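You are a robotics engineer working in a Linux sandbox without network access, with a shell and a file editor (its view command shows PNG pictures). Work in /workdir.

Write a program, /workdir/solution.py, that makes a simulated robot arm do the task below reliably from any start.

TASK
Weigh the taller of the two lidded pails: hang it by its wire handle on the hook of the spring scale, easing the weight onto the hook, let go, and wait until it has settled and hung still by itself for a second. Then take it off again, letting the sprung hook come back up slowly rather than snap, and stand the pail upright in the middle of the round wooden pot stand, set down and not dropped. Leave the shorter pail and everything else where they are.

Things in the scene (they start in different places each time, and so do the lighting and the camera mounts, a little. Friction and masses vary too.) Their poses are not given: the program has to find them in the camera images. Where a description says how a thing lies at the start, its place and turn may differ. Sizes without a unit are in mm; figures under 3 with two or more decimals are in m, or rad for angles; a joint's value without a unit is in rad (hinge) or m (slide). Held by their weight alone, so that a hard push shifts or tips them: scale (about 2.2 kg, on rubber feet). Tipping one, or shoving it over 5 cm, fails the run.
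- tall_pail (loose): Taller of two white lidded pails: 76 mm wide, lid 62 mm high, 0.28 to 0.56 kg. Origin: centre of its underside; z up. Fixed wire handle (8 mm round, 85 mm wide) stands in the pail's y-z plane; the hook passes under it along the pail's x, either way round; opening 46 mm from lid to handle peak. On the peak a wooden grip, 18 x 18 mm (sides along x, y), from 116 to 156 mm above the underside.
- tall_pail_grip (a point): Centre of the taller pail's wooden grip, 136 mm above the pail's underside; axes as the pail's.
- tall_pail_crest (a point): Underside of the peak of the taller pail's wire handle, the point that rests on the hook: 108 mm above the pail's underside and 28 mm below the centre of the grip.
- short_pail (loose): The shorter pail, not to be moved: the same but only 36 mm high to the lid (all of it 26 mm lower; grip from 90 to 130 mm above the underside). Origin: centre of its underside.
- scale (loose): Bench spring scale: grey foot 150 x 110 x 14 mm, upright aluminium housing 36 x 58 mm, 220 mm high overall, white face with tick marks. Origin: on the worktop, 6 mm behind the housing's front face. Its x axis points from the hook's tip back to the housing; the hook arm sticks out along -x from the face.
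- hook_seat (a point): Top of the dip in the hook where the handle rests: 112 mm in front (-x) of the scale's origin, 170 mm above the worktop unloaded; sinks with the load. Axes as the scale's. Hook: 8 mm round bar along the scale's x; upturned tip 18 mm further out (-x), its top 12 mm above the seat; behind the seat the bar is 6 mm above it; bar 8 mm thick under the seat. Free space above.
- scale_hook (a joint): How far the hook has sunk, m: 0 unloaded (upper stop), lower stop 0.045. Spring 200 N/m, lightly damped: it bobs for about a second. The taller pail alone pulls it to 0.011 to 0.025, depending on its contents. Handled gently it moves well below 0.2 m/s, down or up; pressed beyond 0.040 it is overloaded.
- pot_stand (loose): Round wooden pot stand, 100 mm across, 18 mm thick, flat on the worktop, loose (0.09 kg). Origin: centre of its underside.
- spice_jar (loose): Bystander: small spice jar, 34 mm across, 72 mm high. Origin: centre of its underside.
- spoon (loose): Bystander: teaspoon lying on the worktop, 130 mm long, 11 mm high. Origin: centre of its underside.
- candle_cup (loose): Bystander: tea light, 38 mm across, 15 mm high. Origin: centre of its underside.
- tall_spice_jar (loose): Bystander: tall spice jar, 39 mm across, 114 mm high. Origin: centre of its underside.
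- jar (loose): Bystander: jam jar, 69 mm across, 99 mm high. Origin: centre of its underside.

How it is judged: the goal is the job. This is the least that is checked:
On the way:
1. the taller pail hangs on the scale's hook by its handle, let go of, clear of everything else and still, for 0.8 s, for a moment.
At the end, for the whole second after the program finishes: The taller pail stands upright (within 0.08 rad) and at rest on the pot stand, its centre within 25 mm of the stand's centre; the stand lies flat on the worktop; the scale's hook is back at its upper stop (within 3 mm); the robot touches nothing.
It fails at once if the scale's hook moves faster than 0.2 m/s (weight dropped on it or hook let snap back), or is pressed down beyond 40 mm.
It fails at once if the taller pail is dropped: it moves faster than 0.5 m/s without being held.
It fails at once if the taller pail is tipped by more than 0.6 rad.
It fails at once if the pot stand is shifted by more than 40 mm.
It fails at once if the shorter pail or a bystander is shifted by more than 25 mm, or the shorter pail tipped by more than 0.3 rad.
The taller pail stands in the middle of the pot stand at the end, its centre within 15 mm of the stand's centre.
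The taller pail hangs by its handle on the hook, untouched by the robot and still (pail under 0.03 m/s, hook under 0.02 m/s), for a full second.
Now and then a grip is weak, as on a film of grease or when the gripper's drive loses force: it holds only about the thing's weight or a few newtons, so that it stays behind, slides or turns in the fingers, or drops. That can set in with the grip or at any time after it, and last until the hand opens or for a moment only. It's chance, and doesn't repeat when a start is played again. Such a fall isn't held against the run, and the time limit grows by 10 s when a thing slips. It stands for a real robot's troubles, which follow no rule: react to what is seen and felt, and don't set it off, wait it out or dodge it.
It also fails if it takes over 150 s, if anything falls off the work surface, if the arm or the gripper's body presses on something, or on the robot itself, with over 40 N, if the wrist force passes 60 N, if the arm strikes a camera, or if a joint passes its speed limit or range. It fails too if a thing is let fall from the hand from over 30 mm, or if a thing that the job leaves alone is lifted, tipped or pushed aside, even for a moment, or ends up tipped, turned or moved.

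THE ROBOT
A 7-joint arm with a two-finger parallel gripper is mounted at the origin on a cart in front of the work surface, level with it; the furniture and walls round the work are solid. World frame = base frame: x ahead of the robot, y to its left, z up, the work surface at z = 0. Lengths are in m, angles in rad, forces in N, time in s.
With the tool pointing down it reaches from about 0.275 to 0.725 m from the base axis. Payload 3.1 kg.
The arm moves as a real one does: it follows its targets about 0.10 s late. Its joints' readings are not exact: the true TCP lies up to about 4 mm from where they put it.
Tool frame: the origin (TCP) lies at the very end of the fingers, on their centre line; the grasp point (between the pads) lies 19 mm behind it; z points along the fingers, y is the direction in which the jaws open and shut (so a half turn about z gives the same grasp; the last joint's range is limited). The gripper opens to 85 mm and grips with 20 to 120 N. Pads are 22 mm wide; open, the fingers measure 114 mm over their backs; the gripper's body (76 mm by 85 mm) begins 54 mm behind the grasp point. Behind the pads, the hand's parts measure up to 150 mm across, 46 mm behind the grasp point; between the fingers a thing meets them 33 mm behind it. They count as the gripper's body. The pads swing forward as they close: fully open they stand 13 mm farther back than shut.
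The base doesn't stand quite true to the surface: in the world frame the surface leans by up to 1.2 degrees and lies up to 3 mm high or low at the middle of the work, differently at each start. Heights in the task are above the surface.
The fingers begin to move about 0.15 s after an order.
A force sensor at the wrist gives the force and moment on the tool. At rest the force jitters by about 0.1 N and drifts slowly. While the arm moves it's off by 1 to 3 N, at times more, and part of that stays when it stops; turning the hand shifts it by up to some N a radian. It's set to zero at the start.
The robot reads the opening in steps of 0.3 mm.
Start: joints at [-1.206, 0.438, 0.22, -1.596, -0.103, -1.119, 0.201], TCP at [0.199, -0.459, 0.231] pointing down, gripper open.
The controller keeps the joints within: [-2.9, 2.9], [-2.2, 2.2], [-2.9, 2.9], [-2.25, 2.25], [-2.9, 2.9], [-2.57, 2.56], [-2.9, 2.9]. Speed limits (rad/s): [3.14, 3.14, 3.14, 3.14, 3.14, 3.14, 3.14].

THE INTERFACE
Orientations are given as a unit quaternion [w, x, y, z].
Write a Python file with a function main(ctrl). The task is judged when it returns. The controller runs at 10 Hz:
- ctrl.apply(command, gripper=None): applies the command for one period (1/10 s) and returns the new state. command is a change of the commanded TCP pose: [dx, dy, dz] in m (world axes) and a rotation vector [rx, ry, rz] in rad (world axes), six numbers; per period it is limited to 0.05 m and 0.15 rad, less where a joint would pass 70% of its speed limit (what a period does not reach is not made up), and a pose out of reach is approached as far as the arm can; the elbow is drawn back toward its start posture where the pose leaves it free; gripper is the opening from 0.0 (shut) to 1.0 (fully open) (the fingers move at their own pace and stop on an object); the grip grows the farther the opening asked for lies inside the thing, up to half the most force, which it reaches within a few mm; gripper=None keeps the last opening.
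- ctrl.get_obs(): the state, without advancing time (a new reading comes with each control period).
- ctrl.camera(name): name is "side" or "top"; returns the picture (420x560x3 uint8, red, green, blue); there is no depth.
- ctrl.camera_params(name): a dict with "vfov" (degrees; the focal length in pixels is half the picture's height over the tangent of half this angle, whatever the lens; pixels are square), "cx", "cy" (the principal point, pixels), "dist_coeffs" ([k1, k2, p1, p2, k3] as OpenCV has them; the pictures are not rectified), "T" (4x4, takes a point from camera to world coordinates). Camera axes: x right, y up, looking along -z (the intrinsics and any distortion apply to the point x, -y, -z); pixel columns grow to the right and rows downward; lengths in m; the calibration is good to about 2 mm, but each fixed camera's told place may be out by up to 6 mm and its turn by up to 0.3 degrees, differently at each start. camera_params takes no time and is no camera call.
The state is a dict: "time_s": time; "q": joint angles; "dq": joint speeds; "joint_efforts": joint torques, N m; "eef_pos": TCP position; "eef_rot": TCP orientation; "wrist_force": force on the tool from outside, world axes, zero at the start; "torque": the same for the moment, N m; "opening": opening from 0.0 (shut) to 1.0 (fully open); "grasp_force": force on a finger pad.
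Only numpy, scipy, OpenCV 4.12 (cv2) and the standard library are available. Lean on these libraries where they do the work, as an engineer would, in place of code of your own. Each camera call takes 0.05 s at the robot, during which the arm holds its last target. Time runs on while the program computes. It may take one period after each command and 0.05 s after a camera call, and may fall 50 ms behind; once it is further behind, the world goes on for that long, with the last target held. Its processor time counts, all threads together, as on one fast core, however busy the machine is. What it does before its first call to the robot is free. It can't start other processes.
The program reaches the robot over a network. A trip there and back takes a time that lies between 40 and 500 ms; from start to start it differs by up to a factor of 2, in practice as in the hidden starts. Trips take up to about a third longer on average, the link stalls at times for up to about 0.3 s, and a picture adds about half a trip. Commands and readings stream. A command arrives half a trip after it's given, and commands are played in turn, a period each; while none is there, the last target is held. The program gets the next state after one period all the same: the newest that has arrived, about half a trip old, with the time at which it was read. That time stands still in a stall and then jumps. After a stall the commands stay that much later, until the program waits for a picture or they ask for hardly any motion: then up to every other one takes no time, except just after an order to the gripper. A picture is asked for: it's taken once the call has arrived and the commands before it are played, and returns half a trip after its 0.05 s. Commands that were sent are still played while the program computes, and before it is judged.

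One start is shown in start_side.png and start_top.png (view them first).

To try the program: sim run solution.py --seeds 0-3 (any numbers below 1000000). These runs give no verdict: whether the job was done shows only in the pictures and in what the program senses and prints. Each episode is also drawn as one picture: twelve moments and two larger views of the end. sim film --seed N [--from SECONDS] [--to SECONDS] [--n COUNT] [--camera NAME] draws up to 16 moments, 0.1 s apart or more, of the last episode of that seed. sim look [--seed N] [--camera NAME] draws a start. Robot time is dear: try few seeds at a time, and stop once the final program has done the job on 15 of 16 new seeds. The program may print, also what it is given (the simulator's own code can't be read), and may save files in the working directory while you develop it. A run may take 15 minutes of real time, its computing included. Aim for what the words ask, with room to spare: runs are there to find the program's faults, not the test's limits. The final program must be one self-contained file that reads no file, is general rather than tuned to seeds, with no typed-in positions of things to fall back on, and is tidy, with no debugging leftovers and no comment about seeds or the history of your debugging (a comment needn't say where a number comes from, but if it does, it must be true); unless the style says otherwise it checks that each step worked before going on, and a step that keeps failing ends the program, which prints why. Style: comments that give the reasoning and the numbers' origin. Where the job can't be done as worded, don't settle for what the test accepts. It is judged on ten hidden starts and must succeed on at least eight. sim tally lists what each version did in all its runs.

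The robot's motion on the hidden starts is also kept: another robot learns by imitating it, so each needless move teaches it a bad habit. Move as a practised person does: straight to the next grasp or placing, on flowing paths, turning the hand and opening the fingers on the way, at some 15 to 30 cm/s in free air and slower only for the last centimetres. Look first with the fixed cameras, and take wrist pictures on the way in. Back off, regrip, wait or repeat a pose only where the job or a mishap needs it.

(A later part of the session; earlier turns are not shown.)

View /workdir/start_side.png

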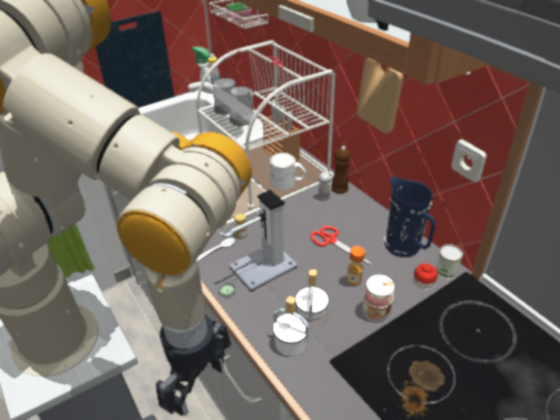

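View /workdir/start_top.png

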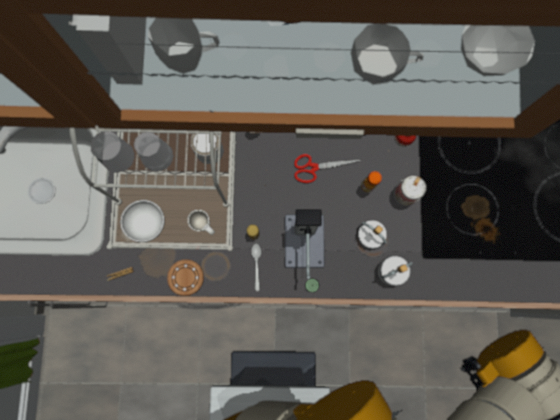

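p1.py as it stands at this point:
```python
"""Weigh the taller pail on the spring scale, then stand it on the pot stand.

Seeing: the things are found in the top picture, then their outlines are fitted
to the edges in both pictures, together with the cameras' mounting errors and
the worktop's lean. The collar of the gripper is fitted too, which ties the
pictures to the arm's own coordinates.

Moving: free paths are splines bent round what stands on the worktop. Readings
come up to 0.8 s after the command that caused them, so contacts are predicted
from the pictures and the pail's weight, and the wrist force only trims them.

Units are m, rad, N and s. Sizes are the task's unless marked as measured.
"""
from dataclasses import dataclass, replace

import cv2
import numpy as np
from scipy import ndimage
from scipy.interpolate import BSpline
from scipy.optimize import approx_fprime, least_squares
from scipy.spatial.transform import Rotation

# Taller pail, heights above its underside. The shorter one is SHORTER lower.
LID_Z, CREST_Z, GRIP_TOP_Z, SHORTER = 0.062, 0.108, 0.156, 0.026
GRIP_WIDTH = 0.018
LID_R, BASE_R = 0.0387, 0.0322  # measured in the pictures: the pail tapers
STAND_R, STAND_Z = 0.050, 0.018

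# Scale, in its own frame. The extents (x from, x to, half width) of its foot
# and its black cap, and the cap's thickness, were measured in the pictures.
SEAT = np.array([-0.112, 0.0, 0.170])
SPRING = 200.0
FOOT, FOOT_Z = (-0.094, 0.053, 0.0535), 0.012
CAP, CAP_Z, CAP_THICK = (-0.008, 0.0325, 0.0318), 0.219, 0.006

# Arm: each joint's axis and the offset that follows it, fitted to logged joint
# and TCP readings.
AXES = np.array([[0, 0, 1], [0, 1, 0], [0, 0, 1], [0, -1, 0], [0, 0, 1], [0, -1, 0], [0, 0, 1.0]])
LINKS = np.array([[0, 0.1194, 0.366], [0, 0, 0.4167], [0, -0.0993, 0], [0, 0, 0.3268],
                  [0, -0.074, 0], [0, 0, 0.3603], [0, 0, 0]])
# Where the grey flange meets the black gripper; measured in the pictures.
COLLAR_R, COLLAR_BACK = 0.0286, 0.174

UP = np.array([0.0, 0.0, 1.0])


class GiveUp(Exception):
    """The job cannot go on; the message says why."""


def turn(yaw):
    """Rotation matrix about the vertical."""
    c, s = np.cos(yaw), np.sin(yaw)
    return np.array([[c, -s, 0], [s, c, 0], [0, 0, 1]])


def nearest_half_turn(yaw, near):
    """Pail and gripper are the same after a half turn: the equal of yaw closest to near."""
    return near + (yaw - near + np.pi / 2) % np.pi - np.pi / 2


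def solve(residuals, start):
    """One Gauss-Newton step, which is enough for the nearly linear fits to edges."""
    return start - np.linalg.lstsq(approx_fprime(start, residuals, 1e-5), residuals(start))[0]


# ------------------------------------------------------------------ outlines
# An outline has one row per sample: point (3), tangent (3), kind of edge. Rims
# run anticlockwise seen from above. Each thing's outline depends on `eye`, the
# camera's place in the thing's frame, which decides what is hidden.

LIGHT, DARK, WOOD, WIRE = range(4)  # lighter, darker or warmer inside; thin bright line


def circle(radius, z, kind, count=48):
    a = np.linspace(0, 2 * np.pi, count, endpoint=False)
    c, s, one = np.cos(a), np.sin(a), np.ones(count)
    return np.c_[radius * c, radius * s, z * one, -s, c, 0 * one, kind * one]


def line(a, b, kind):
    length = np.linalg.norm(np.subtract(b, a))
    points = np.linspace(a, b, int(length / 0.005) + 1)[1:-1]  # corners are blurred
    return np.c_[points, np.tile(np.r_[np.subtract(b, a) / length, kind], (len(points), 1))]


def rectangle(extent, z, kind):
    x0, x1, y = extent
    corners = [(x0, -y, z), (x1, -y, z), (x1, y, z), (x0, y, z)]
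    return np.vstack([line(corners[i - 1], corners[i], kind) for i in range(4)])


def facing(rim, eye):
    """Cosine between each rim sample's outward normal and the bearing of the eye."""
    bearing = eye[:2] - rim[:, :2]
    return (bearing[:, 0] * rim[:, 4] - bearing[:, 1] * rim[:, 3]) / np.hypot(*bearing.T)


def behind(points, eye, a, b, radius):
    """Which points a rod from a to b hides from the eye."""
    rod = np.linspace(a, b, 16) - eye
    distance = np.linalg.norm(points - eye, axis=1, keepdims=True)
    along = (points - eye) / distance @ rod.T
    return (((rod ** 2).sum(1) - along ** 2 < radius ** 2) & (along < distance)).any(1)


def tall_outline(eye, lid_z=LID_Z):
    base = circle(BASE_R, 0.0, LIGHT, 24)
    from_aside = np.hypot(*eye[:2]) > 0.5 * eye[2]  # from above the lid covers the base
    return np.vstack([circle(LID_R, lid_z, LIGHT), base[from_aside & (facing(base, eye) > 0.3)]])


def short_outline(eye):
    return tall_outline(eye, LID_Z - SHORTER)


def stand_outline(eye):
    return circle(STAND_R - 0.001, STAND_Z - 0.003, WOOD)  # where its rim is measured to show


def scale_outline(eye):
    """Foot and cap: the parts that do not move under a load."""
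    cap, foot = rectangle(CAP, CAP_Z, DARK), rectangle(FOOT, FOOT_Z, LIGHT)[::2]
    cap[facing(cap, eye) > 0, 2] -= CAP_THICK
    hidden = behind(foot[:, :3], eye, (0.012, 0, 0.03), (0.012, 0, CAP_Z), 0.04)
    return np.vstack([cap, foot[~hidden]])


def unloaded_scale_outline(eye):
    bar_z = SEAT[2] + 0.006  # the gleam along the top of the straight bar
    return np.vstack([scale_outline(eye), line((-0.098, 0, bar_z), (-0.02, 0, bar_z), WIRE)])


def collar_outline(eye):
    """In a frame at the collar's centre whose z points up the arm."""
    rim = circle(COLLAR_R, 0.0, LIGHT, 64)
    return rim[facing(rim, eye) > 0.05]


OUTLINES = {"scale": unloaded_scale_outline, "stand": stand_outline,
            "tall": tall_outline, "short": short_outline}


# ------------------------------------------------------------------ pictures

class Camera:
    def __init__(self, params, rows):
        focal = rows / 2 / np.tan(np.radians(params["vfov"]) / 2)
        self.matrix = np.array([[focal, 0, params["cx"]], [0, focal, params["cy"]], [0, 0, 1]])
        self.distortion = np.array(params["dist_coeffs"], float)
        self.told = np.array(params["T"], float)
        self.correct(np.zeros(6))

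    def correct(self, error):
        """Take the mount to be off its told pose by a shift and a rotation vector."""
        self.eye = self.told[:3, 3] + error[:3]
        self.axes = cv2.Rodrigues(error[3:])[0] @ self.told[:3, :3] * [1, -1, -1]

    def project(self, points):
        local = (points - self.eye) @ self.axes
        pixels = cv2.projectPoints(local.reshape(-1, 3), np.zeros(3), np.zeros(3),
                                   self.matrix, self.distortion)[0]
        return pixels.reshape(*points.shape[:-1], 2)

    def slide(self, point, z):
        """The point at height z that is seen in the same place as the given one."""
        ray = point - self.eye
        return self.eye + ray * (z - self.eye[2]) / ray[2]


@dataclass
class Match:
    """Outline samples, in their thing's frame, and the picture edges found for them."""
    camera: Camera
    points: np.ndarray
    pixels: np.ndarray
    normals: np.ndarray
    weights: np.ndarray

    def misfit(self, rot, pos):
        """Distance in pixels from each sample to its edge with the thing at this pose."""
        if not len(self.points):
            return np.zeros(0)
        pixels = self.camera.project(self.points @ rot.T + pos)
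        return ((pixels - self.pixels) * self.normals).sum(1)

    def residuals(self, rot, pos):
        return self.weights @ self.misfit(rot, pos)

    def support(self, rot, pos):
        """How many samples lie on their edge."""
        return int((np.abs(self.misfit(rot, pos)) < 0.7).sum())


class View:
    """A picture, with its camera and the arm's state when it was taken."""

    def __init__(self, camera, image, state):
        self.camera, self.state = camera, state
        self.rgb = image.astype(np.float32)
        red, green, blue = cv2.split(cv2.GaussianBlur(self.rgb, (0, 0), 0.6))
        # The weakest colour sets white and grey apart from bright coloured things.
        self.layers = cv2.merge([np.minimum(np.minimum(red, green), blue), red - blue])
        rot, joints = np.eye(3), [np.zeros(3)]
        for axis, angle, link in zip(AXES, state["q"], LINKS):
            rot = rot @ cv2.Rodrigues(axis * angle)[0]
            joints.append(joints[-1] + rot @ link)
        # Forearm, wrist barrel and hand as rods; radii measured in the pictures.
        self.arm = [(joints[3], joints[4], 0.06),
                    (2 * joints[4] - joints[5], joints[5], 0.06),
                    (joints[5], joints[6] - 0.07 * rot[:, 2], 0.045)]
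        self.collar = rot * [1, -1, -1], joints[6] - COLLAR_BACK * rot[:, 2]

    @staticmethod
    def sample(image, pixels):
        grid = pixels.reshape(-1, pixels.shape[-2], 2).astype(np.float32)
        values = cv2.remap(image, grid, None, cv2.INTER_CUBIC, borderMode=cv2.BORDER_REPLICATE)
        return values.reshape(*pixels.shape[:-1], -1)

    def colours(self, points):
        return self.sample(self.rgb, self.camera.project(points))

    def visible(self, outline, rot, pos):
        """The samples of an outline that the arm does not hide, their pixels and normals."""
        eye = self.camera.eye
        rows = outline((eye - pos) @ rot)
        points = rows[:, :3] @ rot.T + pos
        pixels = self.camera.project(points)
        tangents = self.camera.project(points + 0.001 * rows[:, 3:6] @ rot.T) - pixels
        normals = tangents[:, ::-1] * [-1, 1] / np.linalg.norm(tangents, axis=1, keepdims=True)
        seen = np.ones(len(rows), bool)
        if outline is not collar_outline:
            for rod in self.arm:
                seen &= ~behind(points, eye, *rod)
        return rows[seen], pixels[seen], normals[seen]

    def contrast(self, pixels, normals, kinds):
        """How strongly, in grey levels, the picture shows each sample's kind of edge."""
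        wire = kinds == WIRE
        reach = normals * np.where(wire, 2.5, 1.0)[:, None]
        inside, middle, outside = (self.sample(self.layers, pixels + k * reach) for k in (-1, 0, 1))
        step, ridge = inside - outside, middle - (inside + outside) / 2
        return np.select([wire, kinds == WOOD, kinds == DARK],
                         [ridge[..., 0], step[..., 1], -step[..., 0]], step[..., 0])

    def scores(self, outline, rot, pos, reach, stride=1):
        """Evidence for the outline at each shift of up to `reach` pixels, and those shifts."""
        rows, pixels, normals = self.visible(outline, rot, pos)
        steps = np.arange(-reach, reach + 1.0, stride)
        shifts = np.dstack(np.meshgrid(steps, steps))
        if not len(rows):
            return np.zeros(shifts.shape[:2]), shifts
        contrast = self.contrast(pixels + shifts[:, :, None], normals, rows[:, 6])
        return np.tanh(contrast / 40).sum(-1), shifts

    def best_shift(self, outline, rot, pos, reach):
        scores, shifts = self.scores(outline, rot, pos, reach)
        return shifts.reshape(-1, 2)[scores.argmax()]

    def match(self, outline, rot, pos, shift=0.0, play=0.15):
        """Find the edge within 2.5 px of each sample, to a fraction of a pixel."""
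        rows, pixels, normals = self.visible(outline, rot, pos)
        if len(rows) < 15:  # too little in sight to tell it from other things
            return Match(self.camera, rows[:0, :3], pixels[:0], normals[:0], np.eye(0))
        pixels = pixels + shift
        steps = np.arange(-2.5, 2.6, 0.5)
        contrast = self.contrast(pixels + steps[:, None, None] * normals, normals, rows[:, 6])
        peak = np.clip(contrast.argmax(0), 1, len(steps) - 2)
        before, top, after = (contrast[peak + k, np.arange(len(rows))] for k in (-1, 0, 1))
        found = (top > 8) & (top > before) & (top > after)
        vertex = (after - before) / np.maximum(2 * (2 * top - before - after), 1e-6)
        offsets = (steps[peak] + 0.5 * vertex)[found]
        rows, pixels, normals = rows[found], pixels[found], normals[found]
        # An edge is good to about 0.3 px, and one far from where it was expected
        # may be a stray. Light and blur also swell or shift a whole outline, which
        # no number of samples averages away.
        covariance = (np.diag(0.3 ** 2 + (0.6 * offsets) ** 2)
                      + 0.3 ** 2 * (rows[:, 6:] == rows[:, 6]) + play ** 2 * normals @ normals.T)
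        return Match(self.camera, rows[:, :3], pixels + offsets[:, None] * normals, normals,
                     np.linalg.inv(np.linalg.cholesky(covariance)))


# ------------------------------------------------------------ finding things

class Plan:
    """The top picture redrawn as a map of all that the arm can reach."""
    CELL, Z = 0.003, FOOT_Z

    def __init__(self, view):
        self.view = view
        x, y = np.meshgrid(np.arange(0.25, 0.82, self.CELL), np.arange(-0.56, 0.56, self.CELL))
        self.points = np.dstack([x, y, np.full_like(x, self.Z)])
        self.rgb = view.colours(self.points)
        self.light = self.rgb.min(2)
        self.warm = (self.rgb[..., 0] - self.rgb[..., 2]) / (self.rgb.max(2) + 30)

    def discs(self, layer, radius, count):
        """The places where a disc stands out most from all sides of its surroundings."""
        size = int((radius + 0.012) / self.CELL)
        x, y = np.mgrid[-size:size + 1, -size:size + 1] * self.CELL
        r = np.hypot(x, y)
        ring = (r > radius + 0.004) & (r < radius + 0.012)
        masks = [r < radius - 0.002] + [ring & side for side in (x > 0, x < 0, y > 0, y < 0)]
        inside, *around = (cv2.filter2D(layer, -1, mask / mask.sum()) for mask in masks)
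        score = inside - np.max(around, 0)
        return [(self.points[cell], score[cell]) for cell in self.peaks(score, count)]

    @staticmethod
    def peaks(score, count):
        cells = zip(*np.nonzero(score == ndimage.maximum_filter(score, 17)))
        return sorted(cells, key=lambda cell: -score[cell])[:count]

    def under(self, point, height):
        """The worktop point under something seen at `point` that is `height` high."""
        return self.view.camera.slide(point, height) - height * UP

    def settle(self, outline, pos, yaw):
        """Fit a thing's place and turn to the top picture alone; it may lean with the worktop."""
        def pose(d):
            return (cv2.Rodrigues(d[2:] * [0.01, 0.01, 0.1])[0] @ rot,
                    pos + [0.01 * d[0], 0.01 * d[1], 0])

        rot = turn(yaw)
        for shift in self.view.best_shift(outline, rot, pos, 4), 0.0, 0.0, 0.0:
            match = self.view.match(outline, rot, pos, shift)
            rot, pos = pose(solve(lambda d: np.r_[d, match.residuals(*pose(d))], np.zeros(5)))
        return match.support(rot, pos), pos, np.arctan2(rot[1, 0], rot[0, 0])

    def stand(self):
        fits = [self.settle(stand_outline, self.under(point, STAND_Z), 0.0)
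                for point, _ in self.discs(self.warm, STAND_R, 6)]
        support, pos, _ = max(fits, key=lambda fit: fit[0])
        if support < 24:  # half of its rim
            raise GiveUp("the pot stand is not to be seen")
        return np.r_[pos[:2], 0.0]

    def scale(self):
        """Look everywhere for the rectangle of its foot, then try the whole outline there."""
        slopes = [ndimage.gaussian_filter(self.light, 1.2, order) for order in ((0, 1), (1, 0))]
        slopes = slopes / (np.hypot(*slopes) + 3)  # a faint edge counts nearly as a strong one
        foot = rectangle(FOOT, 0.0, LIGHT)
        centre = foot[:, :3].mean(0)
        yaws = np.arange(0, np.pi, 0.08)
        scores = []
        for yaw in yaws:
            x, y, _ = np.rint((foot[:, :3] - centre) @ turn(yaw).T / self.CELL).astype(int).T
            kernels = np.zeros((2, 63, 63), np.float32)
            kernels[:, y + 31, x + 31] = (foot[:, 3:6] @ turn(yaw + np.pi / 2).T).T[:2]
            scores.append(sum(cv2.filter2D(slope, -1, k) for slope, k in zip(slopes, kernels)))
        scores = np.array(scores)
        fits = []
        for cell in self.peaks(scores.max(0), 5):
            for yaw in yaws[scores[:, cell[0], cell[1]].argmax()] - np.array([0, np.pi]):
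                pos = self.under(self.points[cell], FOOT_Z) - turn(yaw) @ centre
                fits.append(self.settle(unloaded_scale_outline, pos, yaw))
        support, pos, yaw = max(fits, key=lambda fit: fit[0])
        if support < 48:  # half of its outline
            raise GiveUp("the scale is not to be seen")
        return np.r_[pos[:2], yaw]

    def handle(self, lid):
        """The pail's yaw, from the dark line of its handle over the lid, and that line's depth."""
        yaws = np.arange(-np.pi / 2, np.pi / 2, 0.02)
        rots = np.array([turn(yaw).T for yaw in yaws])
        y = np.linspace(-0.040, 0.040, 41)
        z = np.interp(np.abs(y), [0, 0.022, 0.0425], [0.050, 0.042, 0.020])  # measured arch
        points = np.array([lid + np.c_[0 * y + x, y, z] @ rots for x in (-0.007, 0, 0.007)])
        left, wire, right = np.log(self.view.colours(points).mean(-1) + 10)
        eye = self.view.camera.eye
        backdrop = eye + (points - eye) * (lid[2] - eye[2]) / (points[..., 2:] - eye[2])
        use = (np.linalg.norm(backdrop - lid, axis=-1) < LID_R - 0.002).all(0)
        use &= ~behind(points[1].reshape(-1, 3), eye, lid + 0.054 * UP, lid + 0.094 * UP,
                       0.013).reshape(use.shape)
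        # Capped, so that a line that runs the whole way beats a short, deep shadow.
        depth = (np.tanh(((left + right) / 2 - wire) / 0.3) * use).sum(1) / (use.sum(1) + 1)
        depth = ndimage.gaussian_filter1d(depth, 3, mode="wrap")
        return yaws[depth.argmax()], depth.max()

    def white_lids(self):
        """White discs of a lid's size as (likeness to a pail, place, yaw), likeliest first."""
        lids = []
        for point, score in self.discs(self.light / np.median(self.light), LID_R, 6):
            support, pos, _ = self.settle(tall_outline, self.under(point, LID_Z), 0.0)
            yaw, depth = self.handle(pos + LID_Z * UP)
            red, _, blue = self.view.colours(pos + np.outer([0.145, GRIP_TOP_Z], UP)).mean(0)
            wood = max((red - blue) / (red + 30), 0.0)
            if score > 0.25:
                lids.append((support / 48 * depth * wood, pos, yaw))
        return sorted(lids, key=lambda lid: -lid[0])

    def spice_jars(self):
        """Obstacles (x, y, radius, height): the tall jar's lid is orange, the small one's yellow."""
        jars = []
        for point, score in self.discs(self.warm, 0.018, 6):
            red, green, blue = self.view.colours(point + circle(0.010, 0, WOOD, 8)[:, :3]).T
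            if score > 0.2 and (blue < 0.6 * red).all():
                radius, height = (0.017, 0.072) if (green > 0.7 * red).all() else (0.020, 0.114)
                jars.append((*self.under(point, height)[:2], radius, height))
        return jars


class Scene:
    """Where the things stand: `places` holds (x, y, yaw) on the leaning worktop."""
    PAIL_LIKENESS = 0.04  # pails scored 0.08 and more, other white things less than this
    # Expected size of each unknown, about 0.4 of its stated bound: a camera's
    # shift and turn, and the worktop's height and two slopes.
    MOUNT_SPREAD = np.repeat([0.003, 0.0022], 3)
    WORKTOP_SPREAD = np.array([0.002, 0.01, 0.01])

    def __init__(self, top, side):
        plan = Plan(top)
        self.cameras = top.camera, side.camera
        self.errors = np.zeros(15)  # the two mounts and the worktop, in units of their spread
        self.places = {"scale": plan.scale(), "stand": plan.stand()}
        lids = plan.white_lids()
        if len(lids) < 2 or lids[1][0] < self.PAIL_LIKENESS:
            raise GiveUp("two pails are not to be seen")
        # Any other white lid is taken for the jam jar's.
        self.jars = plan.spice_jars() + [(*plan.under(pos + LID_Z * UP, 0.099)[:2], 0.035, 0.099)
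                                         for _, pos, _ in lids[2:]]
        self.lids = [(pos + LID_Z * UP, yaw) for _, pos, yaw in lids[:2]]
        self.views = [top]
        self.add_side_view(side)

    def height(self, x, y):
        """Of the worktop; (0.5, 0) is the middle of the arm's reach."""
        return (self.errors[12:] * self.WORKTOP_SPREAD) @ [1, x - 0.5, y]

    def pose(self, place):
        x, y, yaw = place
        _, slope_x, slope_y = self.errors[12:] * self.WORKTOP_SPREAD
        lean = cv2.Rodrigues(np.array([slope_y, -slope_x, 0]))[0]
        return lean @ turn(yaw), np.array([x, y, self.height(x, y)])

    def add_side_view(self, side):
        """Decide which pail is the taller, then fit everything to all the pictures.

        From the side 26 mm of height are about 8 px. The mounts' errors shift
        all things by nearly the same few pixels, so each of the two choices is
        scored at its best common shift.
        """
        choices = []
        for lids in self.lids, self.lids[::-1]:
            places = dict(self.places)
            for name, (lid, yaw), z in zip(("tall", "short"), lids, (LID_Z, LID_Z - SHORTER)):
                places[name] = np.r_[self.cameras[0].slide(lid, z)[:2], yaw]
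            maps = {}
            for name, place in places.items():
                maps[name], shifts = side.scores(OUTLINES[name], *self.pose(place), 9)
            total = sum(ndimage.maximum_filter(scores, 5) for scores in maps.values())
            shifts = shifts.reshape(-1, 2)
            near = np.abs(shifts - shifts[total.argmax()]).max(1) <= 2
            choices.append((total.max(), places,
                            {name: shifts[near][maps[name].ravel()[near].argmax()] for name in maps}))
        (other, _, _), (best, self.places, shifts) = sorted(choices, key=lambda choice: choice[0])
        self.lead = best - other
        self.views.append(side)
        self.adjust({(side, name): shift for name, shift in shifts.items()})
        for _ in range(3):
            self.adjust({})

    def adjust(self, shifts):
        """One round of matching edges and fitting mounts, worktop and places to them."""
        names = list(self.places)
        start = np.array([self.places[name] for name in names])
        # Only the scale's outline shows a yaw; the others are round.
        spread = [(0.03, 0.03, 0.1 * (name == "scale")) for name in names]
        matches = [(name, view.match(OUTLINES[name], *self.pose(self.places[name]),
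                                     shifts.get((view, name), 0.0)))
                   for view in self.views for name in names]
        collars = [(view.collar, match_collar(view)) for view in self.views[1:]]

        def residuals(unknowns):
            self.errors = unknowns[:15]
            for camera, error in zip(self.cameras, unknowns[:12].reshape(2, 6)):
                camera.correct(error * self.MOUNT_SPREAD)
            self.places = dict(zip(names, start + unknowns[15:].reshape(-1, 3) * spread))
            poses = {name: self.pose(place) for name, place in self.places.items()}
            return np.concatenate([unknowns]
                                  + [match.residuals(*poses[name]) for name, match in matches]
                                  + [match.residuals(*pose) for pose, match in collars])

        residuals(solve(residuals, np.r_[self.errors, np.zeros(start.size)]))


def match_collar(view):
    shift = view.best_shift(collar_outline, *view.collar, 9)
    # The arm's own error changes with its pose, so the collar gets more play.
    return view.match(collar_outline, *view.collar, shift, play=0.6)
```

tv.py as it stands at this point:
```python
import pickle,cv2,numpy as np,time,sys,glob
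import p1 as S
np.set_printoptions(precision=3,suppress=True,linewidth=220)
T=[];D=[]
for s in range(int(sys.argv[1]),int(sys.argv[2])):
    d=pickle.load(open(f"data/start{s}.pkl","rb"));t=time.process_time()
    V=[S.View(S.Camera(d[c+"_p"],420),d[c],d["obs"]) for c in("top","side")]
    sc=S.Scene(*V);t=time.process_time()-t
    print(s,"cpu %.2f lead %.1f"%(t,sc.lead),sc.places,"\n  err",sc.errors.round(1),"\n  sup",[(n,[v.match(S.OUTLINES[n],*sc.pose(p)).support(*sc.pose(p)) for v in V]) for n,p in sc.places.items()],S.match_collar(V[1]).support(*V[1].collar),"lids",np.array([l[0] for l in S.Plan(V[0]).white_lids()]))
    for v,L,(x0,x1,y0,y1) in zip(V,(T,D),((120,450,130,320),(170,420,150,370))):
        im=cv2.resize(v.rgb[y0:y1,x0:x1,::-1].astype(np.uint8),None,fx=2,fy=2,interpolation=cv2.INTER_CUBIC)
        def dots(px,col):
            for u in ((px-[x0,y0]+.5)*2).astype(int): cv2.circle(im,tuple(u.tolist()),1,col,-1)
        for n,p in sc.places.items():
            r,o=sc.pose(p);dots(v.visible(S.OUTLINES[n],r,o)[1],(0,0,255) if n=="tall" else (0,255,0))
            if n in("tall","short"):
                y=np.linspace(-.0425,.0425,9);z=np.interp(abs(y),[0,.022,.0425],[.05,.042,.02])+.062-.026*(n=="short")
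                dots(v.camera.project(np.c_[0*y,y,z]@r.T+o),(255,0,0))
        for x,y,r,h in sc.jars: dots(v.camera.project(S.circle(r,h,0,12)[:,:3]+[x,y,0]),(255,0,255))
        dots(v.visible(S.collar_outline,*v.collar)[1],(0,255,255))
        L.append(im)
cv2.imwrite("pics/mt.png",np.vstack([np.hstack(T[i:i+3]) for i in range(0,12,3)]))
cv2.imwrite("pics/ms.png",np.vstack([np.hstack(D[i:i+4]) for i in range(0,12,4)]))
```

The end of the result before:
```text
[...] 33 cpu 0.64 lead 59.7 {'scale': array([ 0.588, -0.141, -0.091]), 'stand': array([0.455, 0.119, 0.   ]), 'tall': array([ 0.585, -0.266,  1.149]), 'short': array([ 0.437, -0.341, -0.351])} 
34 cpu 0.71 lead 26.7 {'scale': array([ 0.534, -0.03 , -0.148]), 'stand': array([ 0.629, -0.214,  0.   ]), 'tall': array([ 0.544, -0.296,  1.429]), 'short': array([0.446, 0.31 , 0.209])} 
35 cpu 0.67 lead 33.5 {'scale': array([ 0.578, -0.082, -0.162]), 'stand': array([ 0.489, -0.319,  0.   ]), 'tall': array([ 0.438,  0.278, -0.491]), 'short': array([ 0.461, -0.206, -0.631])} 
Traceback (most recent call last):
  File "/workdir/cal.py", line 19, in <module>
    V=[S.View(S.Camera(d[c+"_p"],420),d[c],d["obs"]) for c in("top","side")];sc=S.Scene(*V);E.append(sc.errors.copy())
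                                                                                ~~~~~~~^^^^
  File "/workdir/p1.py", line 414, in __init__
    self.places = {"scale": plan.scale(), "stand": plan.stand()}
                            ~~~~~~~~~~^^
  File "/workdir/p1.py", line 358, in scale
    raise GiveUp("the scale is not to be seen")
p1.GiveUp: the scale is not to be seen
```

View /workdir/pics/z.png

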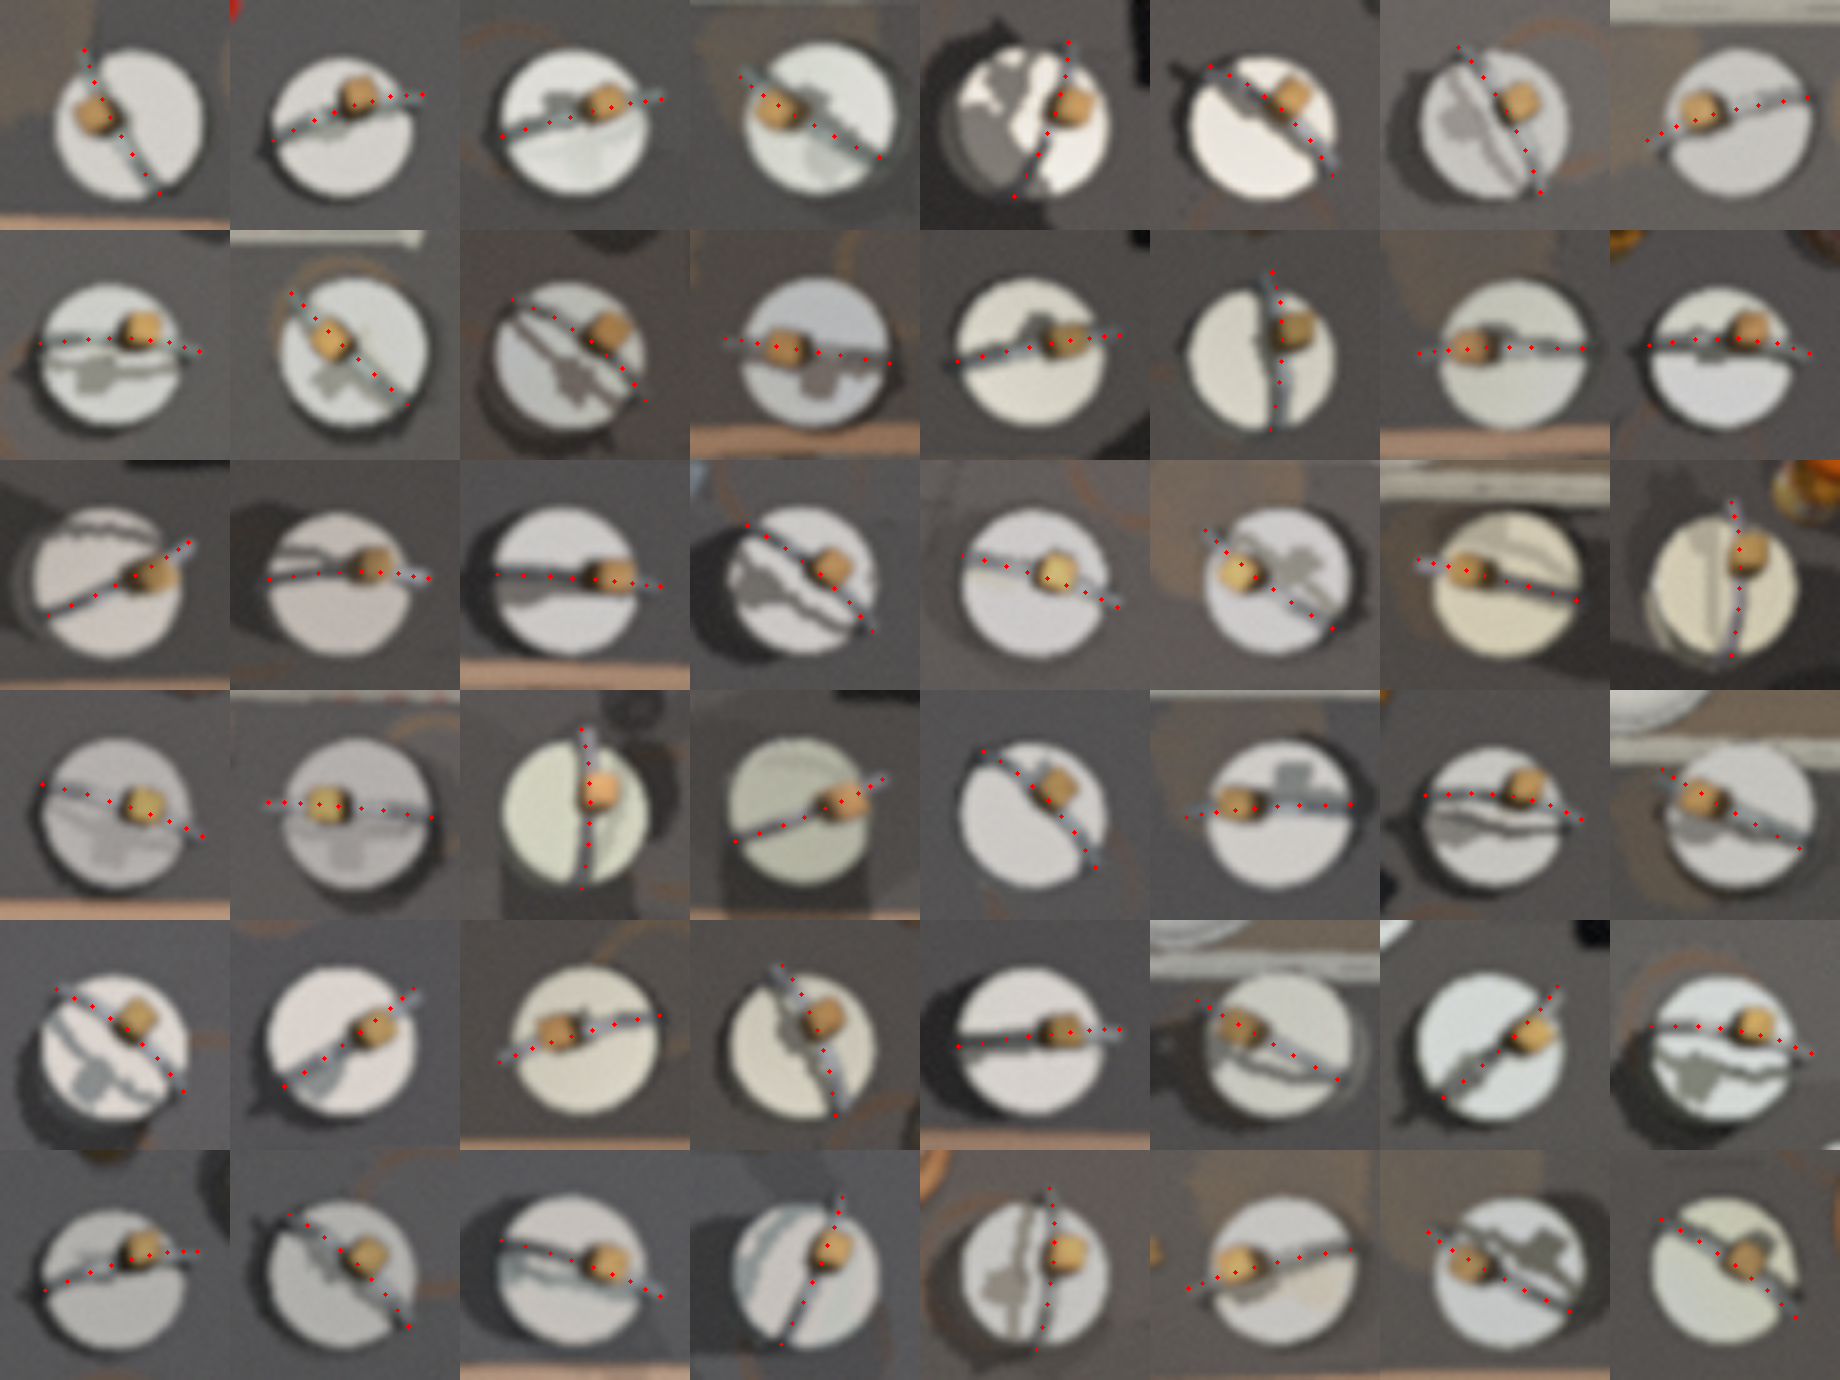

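```bash
cd /workdir; python3 - <<'E'
s=open("p1.py").read()
a=s.index('        """Look everywhere for the rect'); b=s.index("    def handle(self")
s=s[:a]+'''        """Let foot, cap and hook vote for every place and turn; no one of them is always clear."""
        rows = unloaded_scale_outline(UP)[::2]
        pad = 40  # cells from the scale's origin to its farthest sample
        maps = {}
        for kind in LIGHT, DARK, WIRE:  # each part in a map at its own height
            height = rows[rows[:, 6] == kind, 2].max()
            light = self.view.colours(self.points + (height - self.Z) * UP).min(2)
            if kind == WIRE:
                ridge = np.tanh(ndimage.white_tophat(light, 6) / 20)
                maps[kind] = np.pad(ndimage.gaussian_filter(ridge, 0.7), pad)
            else:
                slope = ndimage.gaussian_filter(light, 1.2, (0, 1)) \\
                    + 1j * ndimage.gaussian_filter(light, 1.2, (1, 0))
                slope /= np.abs(slope) + 3  # a faint edge counts nearly as a strong one
                maps[kind] = np.pad(slope if kind == LIGHT else -slope, pad)
        down, across = self.light.shape
        tries = []
        for yaw in np.arange(-np.pi, np.pi, 0.08):
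            cells = np.rint(rows[:, :3] @ turn(yaw).T / self.CELL).astype(int) + pad
            votes = np.zeros_like(self.light)
            for (x, y, _), (tx, ty, _), kind in zip(cells, rows[:, 3:6] @ turn(yaw).T, rows[:, 6]):
                window = maps[kind][y:y + down, x:x + across]
                votes += window if kind == WIRE else (window * complex(tx, -ty)).imag
            tries.append((votes.max(), self.points.reshape(-1, 3)[votes.argmax()] * [1, 1, 0], yaw))
        fits = [self.settle(unloaded_scale_outline, pos, yaw)
                for _, pos, yaw in sorted(tries, key=lambda one: -one[0])[:4]]
        support, pos, yaw = max(fits, key=lambda fit: fit[0])
        if support < 48:  # half of its outline
            raise GiveUp("the scale is not to be seen")
        return np.r_[pos[:2], yaw]

'''+s[b:]
a=s.index("        return [(self.points[cell]"); b=s.index("    def under(")
s=s[:a]+'''        peaks = zip(*np.nonzero(score == ndimage.maximum_filter(score, 17)))
        peaks = sorted(peaks, key=lambda cell: -score[cell])[:count]
        return [(self.points[cell], score[cell]) for cell in peaks]

'''+s[b:]
s=s.replace("0.003, FOOT_Z","0.003, 0.05").replace(", reach, stride=1)",", reach)").replace(", reach + 1.0, stride)",", reach + 1.0)")
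s=s.replace("support / 48 * depth * wood","(support / 48) ** 2 * depth * wood").replace("PAIL_LIKENESS = 0.04  # pails scored 0.08 and more, other white things less than this","PAIL_LIKENESS = 0.03  # a pail scores about 0.1 to 0.3, other white things about 0.01")
s=s.replace("(blue < 0.6 * red).all():","(blue < 0.6 * red).all() and (green > blue + 0.15 * red).all():")
open("p1.py","w").write(s)
E
export OMP_NUM_THREADS=1; python3 - <<'E'
import pickle,numpy as np,p1 as S,cv2,sys
for s in range(36):
    d=pickle.load(open(f"data/start{s}.pkl","rb"));v=S.View(S.Camera(d["top_p"],420),d["top"],d["obs"]);p=S.Plan(v)
    o=p.settle;L=[]
    def f(*a):
        r=o(*a);L.append(r[0]);return r
    p.settle=f
    try:p.scale()
    except Exception as e:print(e)
    p.settle=o
    print(s,L,[round(float(l[0]),3) for l in p.white_lids()[:3]],[j[3] for j in p.spice_jars()])
E
python3 cal.py 36; python3 tv.py 12 24 | grep cpu
```

View /workdir/pics/ms.png

```text
0 [87, 87, 87, 86] [0.143, 0.125, 0.003] [0.114, 0.114, 0.072]
1 [85, 84, 86, 35] [0.256, 0.206, 0.004] [0.114, 0.072]
2 [86, 86, 86, 35] [0.286, 0.252, 0.004] [0.114, 0.072]
3 [83, 83, 38, 38] [0.254, 0.211, 0.005] [0.114, 0.072]
4 [84, 84, 84, 53] [0.191, 0.125, 0.002] [0.114, 0.072]
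5 [85, 84, 85, 33] [0.242, 0.191, 0.004] [0.114, 0.072]
6 [88, 88, 88, 88] [0.121, 0.095, 0.003] [0.114, 0.072, 0.072]
7 [82, 83, 83, 38] [0.241, 0.188, 0.004] [0.114, 0.072, 0.114]
8 [86, 85, 86, 86] [0.187, 0.137, 0.016] [0.114, 0.072, 0.114]
9 [77, 75, 75, 43] [0.222, 0.209, 0.016] [0.114, 0.072, 0.114]
10 [88, 88, 88, 56] [0.307, 0.279, 0.006] [0.114, 0.114, 0.072]
11 [87, 87, 87, 26] [0.328, 0.233, 0.007] [0.114, 0.114, 0.072]
12 [76, 76, 76, 37] [0.232, 0.166, 0.004] [0.114, 0.072]
13 [84, 84, 84, 35] [0.23, 0.227, 0.002] [0.114, 0.072, 0.072]
14 [74, 74, 74, 71] [0.263, 0.195, 0.023] [0.114, 0.072]
15 [76, 77, 79, 32] [0.157, 0.149, 0.011] [0.072]
16 [88, 88, 88, 54] [0.204, 0.139, 0.006] [0.114, 0.072, 0.114]
17 [85, 85, 85, 83] [0.248, 0.231, 0.002] [0.114, 0.072, 0.114]
18 [85, 85, 85, 64] [0.285, 0.165, 0.016] [0.114, 0.072]
19 [84, 84, 84, 83] [0.229, 0.138, 0.006] [0.114, 0.072]
20 [83, 83, 83, 83] [0.265, 0.251, 0.006] [0.114, 0.072]
21 [84, 84, 84, 84] [0.319, 0.253, 0.001] [0.114, 0.072, 0.114]
22 [85, 85, 85, 85] [0.18, 0.117, 0.002] [0.114, 0.072]
23 [83, 83, 83, 31] [0.348, 0.236, 0.004] [0.114, 0.114, 0.072]
24 [86, 86, 86, 54] [0.129, 0.119, 0.002] [0.114, 0.072]
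25 [87, 87, 86, 31] [0.266, 0.236, 0.005] [0.114, 0.072]
26 [72, 72, 72, 37] [0.248, 0.207, 0.004] [0.114, 0.072, 0.072]
27 [87, 87, 87, 87] [0.21, 0.127, 0.005] [0.114, 0.072]
28 [85, 85, 83, 33] [0.211, 0.195, 0.021] [0.114, 0.072]
29 [86, 86, 86, 36] [0.189, 0.08, 0.007] [0.114, 0.072]
30 [83, 83, 83, 43] [0.34, 0.111, 0.004] [0.114, 0.072, 0.114]
31 [64, 34, 37, 34] [0.295, 0.182, 0.009] [0.114, 0.072, 0.114]
32 [88, 87, 87, 87] [0.11, 0.105, 0.005] [0.114, 0.072]
33 [86, 86, 86, 86] [0.266, 0.223, 0.004] [0.114, 0.072]
34 [83, 84, 85, 84] [0.23, 0.228, 0.007] [0.114, 0.072]
35 [87, 87, 87, 36] [0.227, 0.117, 0.003] [0.114, 0.072, 0.072]
{'lidr': 0.0, 'bodyr': -0.22, 'capz': 0.14, 'standr': 0.09, 'standz': -0.15, 'f0': 0.63, 'f1': -0.46, 'fy': -0.16, 'fz': 0.75, 'c0': -0.2, 'c1': -0.13, 'cy': -0.19, 'cthick': 0.14, 'barz': 0.43, 'colr': -0.02, 'colb': 1.86, 'pu': -0.63, 'pv': -1.29}
[0.07 0.11 0.25 0.11 0.24 1.44 1.45 0.11 0.24 1.44 1.44 0.1  0.21 0.28 0.08 0.68 0.28 0.24]
[ 0.24 -0.31  0.18  0.46 -0.78 -0.14  0.85 -0.3   0.95 -0.12  0.02 -0.05 -0.96  0.74  0.24] [0.56 0.61 0.44 0.6  0.69 0.46 0.53 0.7  0.62 0.56 0.57 0.53 0.64 1.15 1.02]
12 cpu 0.58 lead 18.7 {'scale': array([ 0.535, -0.078, -0.263]), 'stand': array([ 0.549, -0.301,  0.   ]), 'tall': array([ 0.438,  0.241, -1.031]), 'short': array([ 0.656, -0.175,  0.329])} 
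13 cpu 0.57 lead 38.1 {'scale': array([ 0.637, -0.042,  0.205]), 'stand': array([ 0.468, -0.186,  0.   ]), 'tall': array([ 0.453,  0.293, -0.531]), 'short': array([ 0.537, -0.305,  0.209])} 
14 cpu 0.57 lead 43.1 {'scale': array([ 0.655, -0.066,  0.186]), 'stand': array([0.457, 0.277, 0.   ]), 'tall': array([ 0.481, -0.347,  1.189]), 'short': array([ 0.616, -0.272, -0.751])} 
15 cpu 0.53 lead 28.3 {'scale': array([ 0.574, -0.099, -0.435]), 'stand': array([ 0.667, -0.225,  0.   ]), 'tall': array([ 0.529, -0.236, -1.091]), 'short': array([0.463, 0.245, 0.249])} 
16 cpu 0.54 lead 32.7 {'scale': array([ 0.601, -0.028,  0.215]), 'stand': array([ 0.432, -0.271,  0.   ]), 'tall': array([ 0.457,  0.148, -0.751]), 'short': array([ 0.58 , -0.302, -0.051])} 
17 cpu 0.55 lead 34.9 {'scale': array([ 0.606, -0.083,  0.046]), 'stand': array([ 0.462, -0.273,  0.   ]), 'tall': array([ 0.569, -0.334, -0.691]), 'short': array([ 0.427,  0.206, -0.171])} 
18 cpu 0.56 lead 71.6 {'scale': array([ 0.613, -0.069,  0.25 ]), 'stand': array([0.475, 0.277, 0.   ]), 'tall': array([ 0.591, -0.326,  1.509]), 'short': array([ 0.448, -0.35 ,  0.149])} 
19 cpu 0.54 lead 31.0 {'scale': array([ 0.607, -0.115, -0.285]), 'stand': array([ 0.437, -0.256,  0.   ]), 'tall': array([0.426, 0.285, 0.009]), 'short': array([ 0.608, -0.291, -0.091])} 
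20 cpu 0.59 lead 33.7 {'scale': array([0.689, 0.015, 0.425]), 'stand': array([0.451, 0.194, 0.   ]), 'tall': array([ 0.438, -0.394,  0.449]), 'short': array([ 0.556, -0.327, -0.011])} 
21 cpu 0.58 lead 61.1 {'scale': array([ 0.534, -0.155, -0.542]), 'stand': array([0.473, 0.316, 0.   ]), 'tall': array([ 0.487, -0.272, -0.691]), 'short': array([ 0.433, -0.424, -0.051])} 
22 cpu 0.56 lead 36.8 {'scale': array([ 0.657, -0.189, -0.311]), 'stand': array([ 0.587, -0.316,  0.   ]), 'tall': array([ 0.474, -0.211, -0.311]), 'short': array([ 0.451,  0.279, -0.631])} 
23 cpu 0.51 lead 34.6 {'scale': array([ 0.655,  0.032, -0.084]), 'stand': array([ 0.473, -0.341,  0.   ]), 'tall': array([ 0.654, -0.231,  1.569]), 'short': array([ 0.474,  0.297, -0.231])}
```

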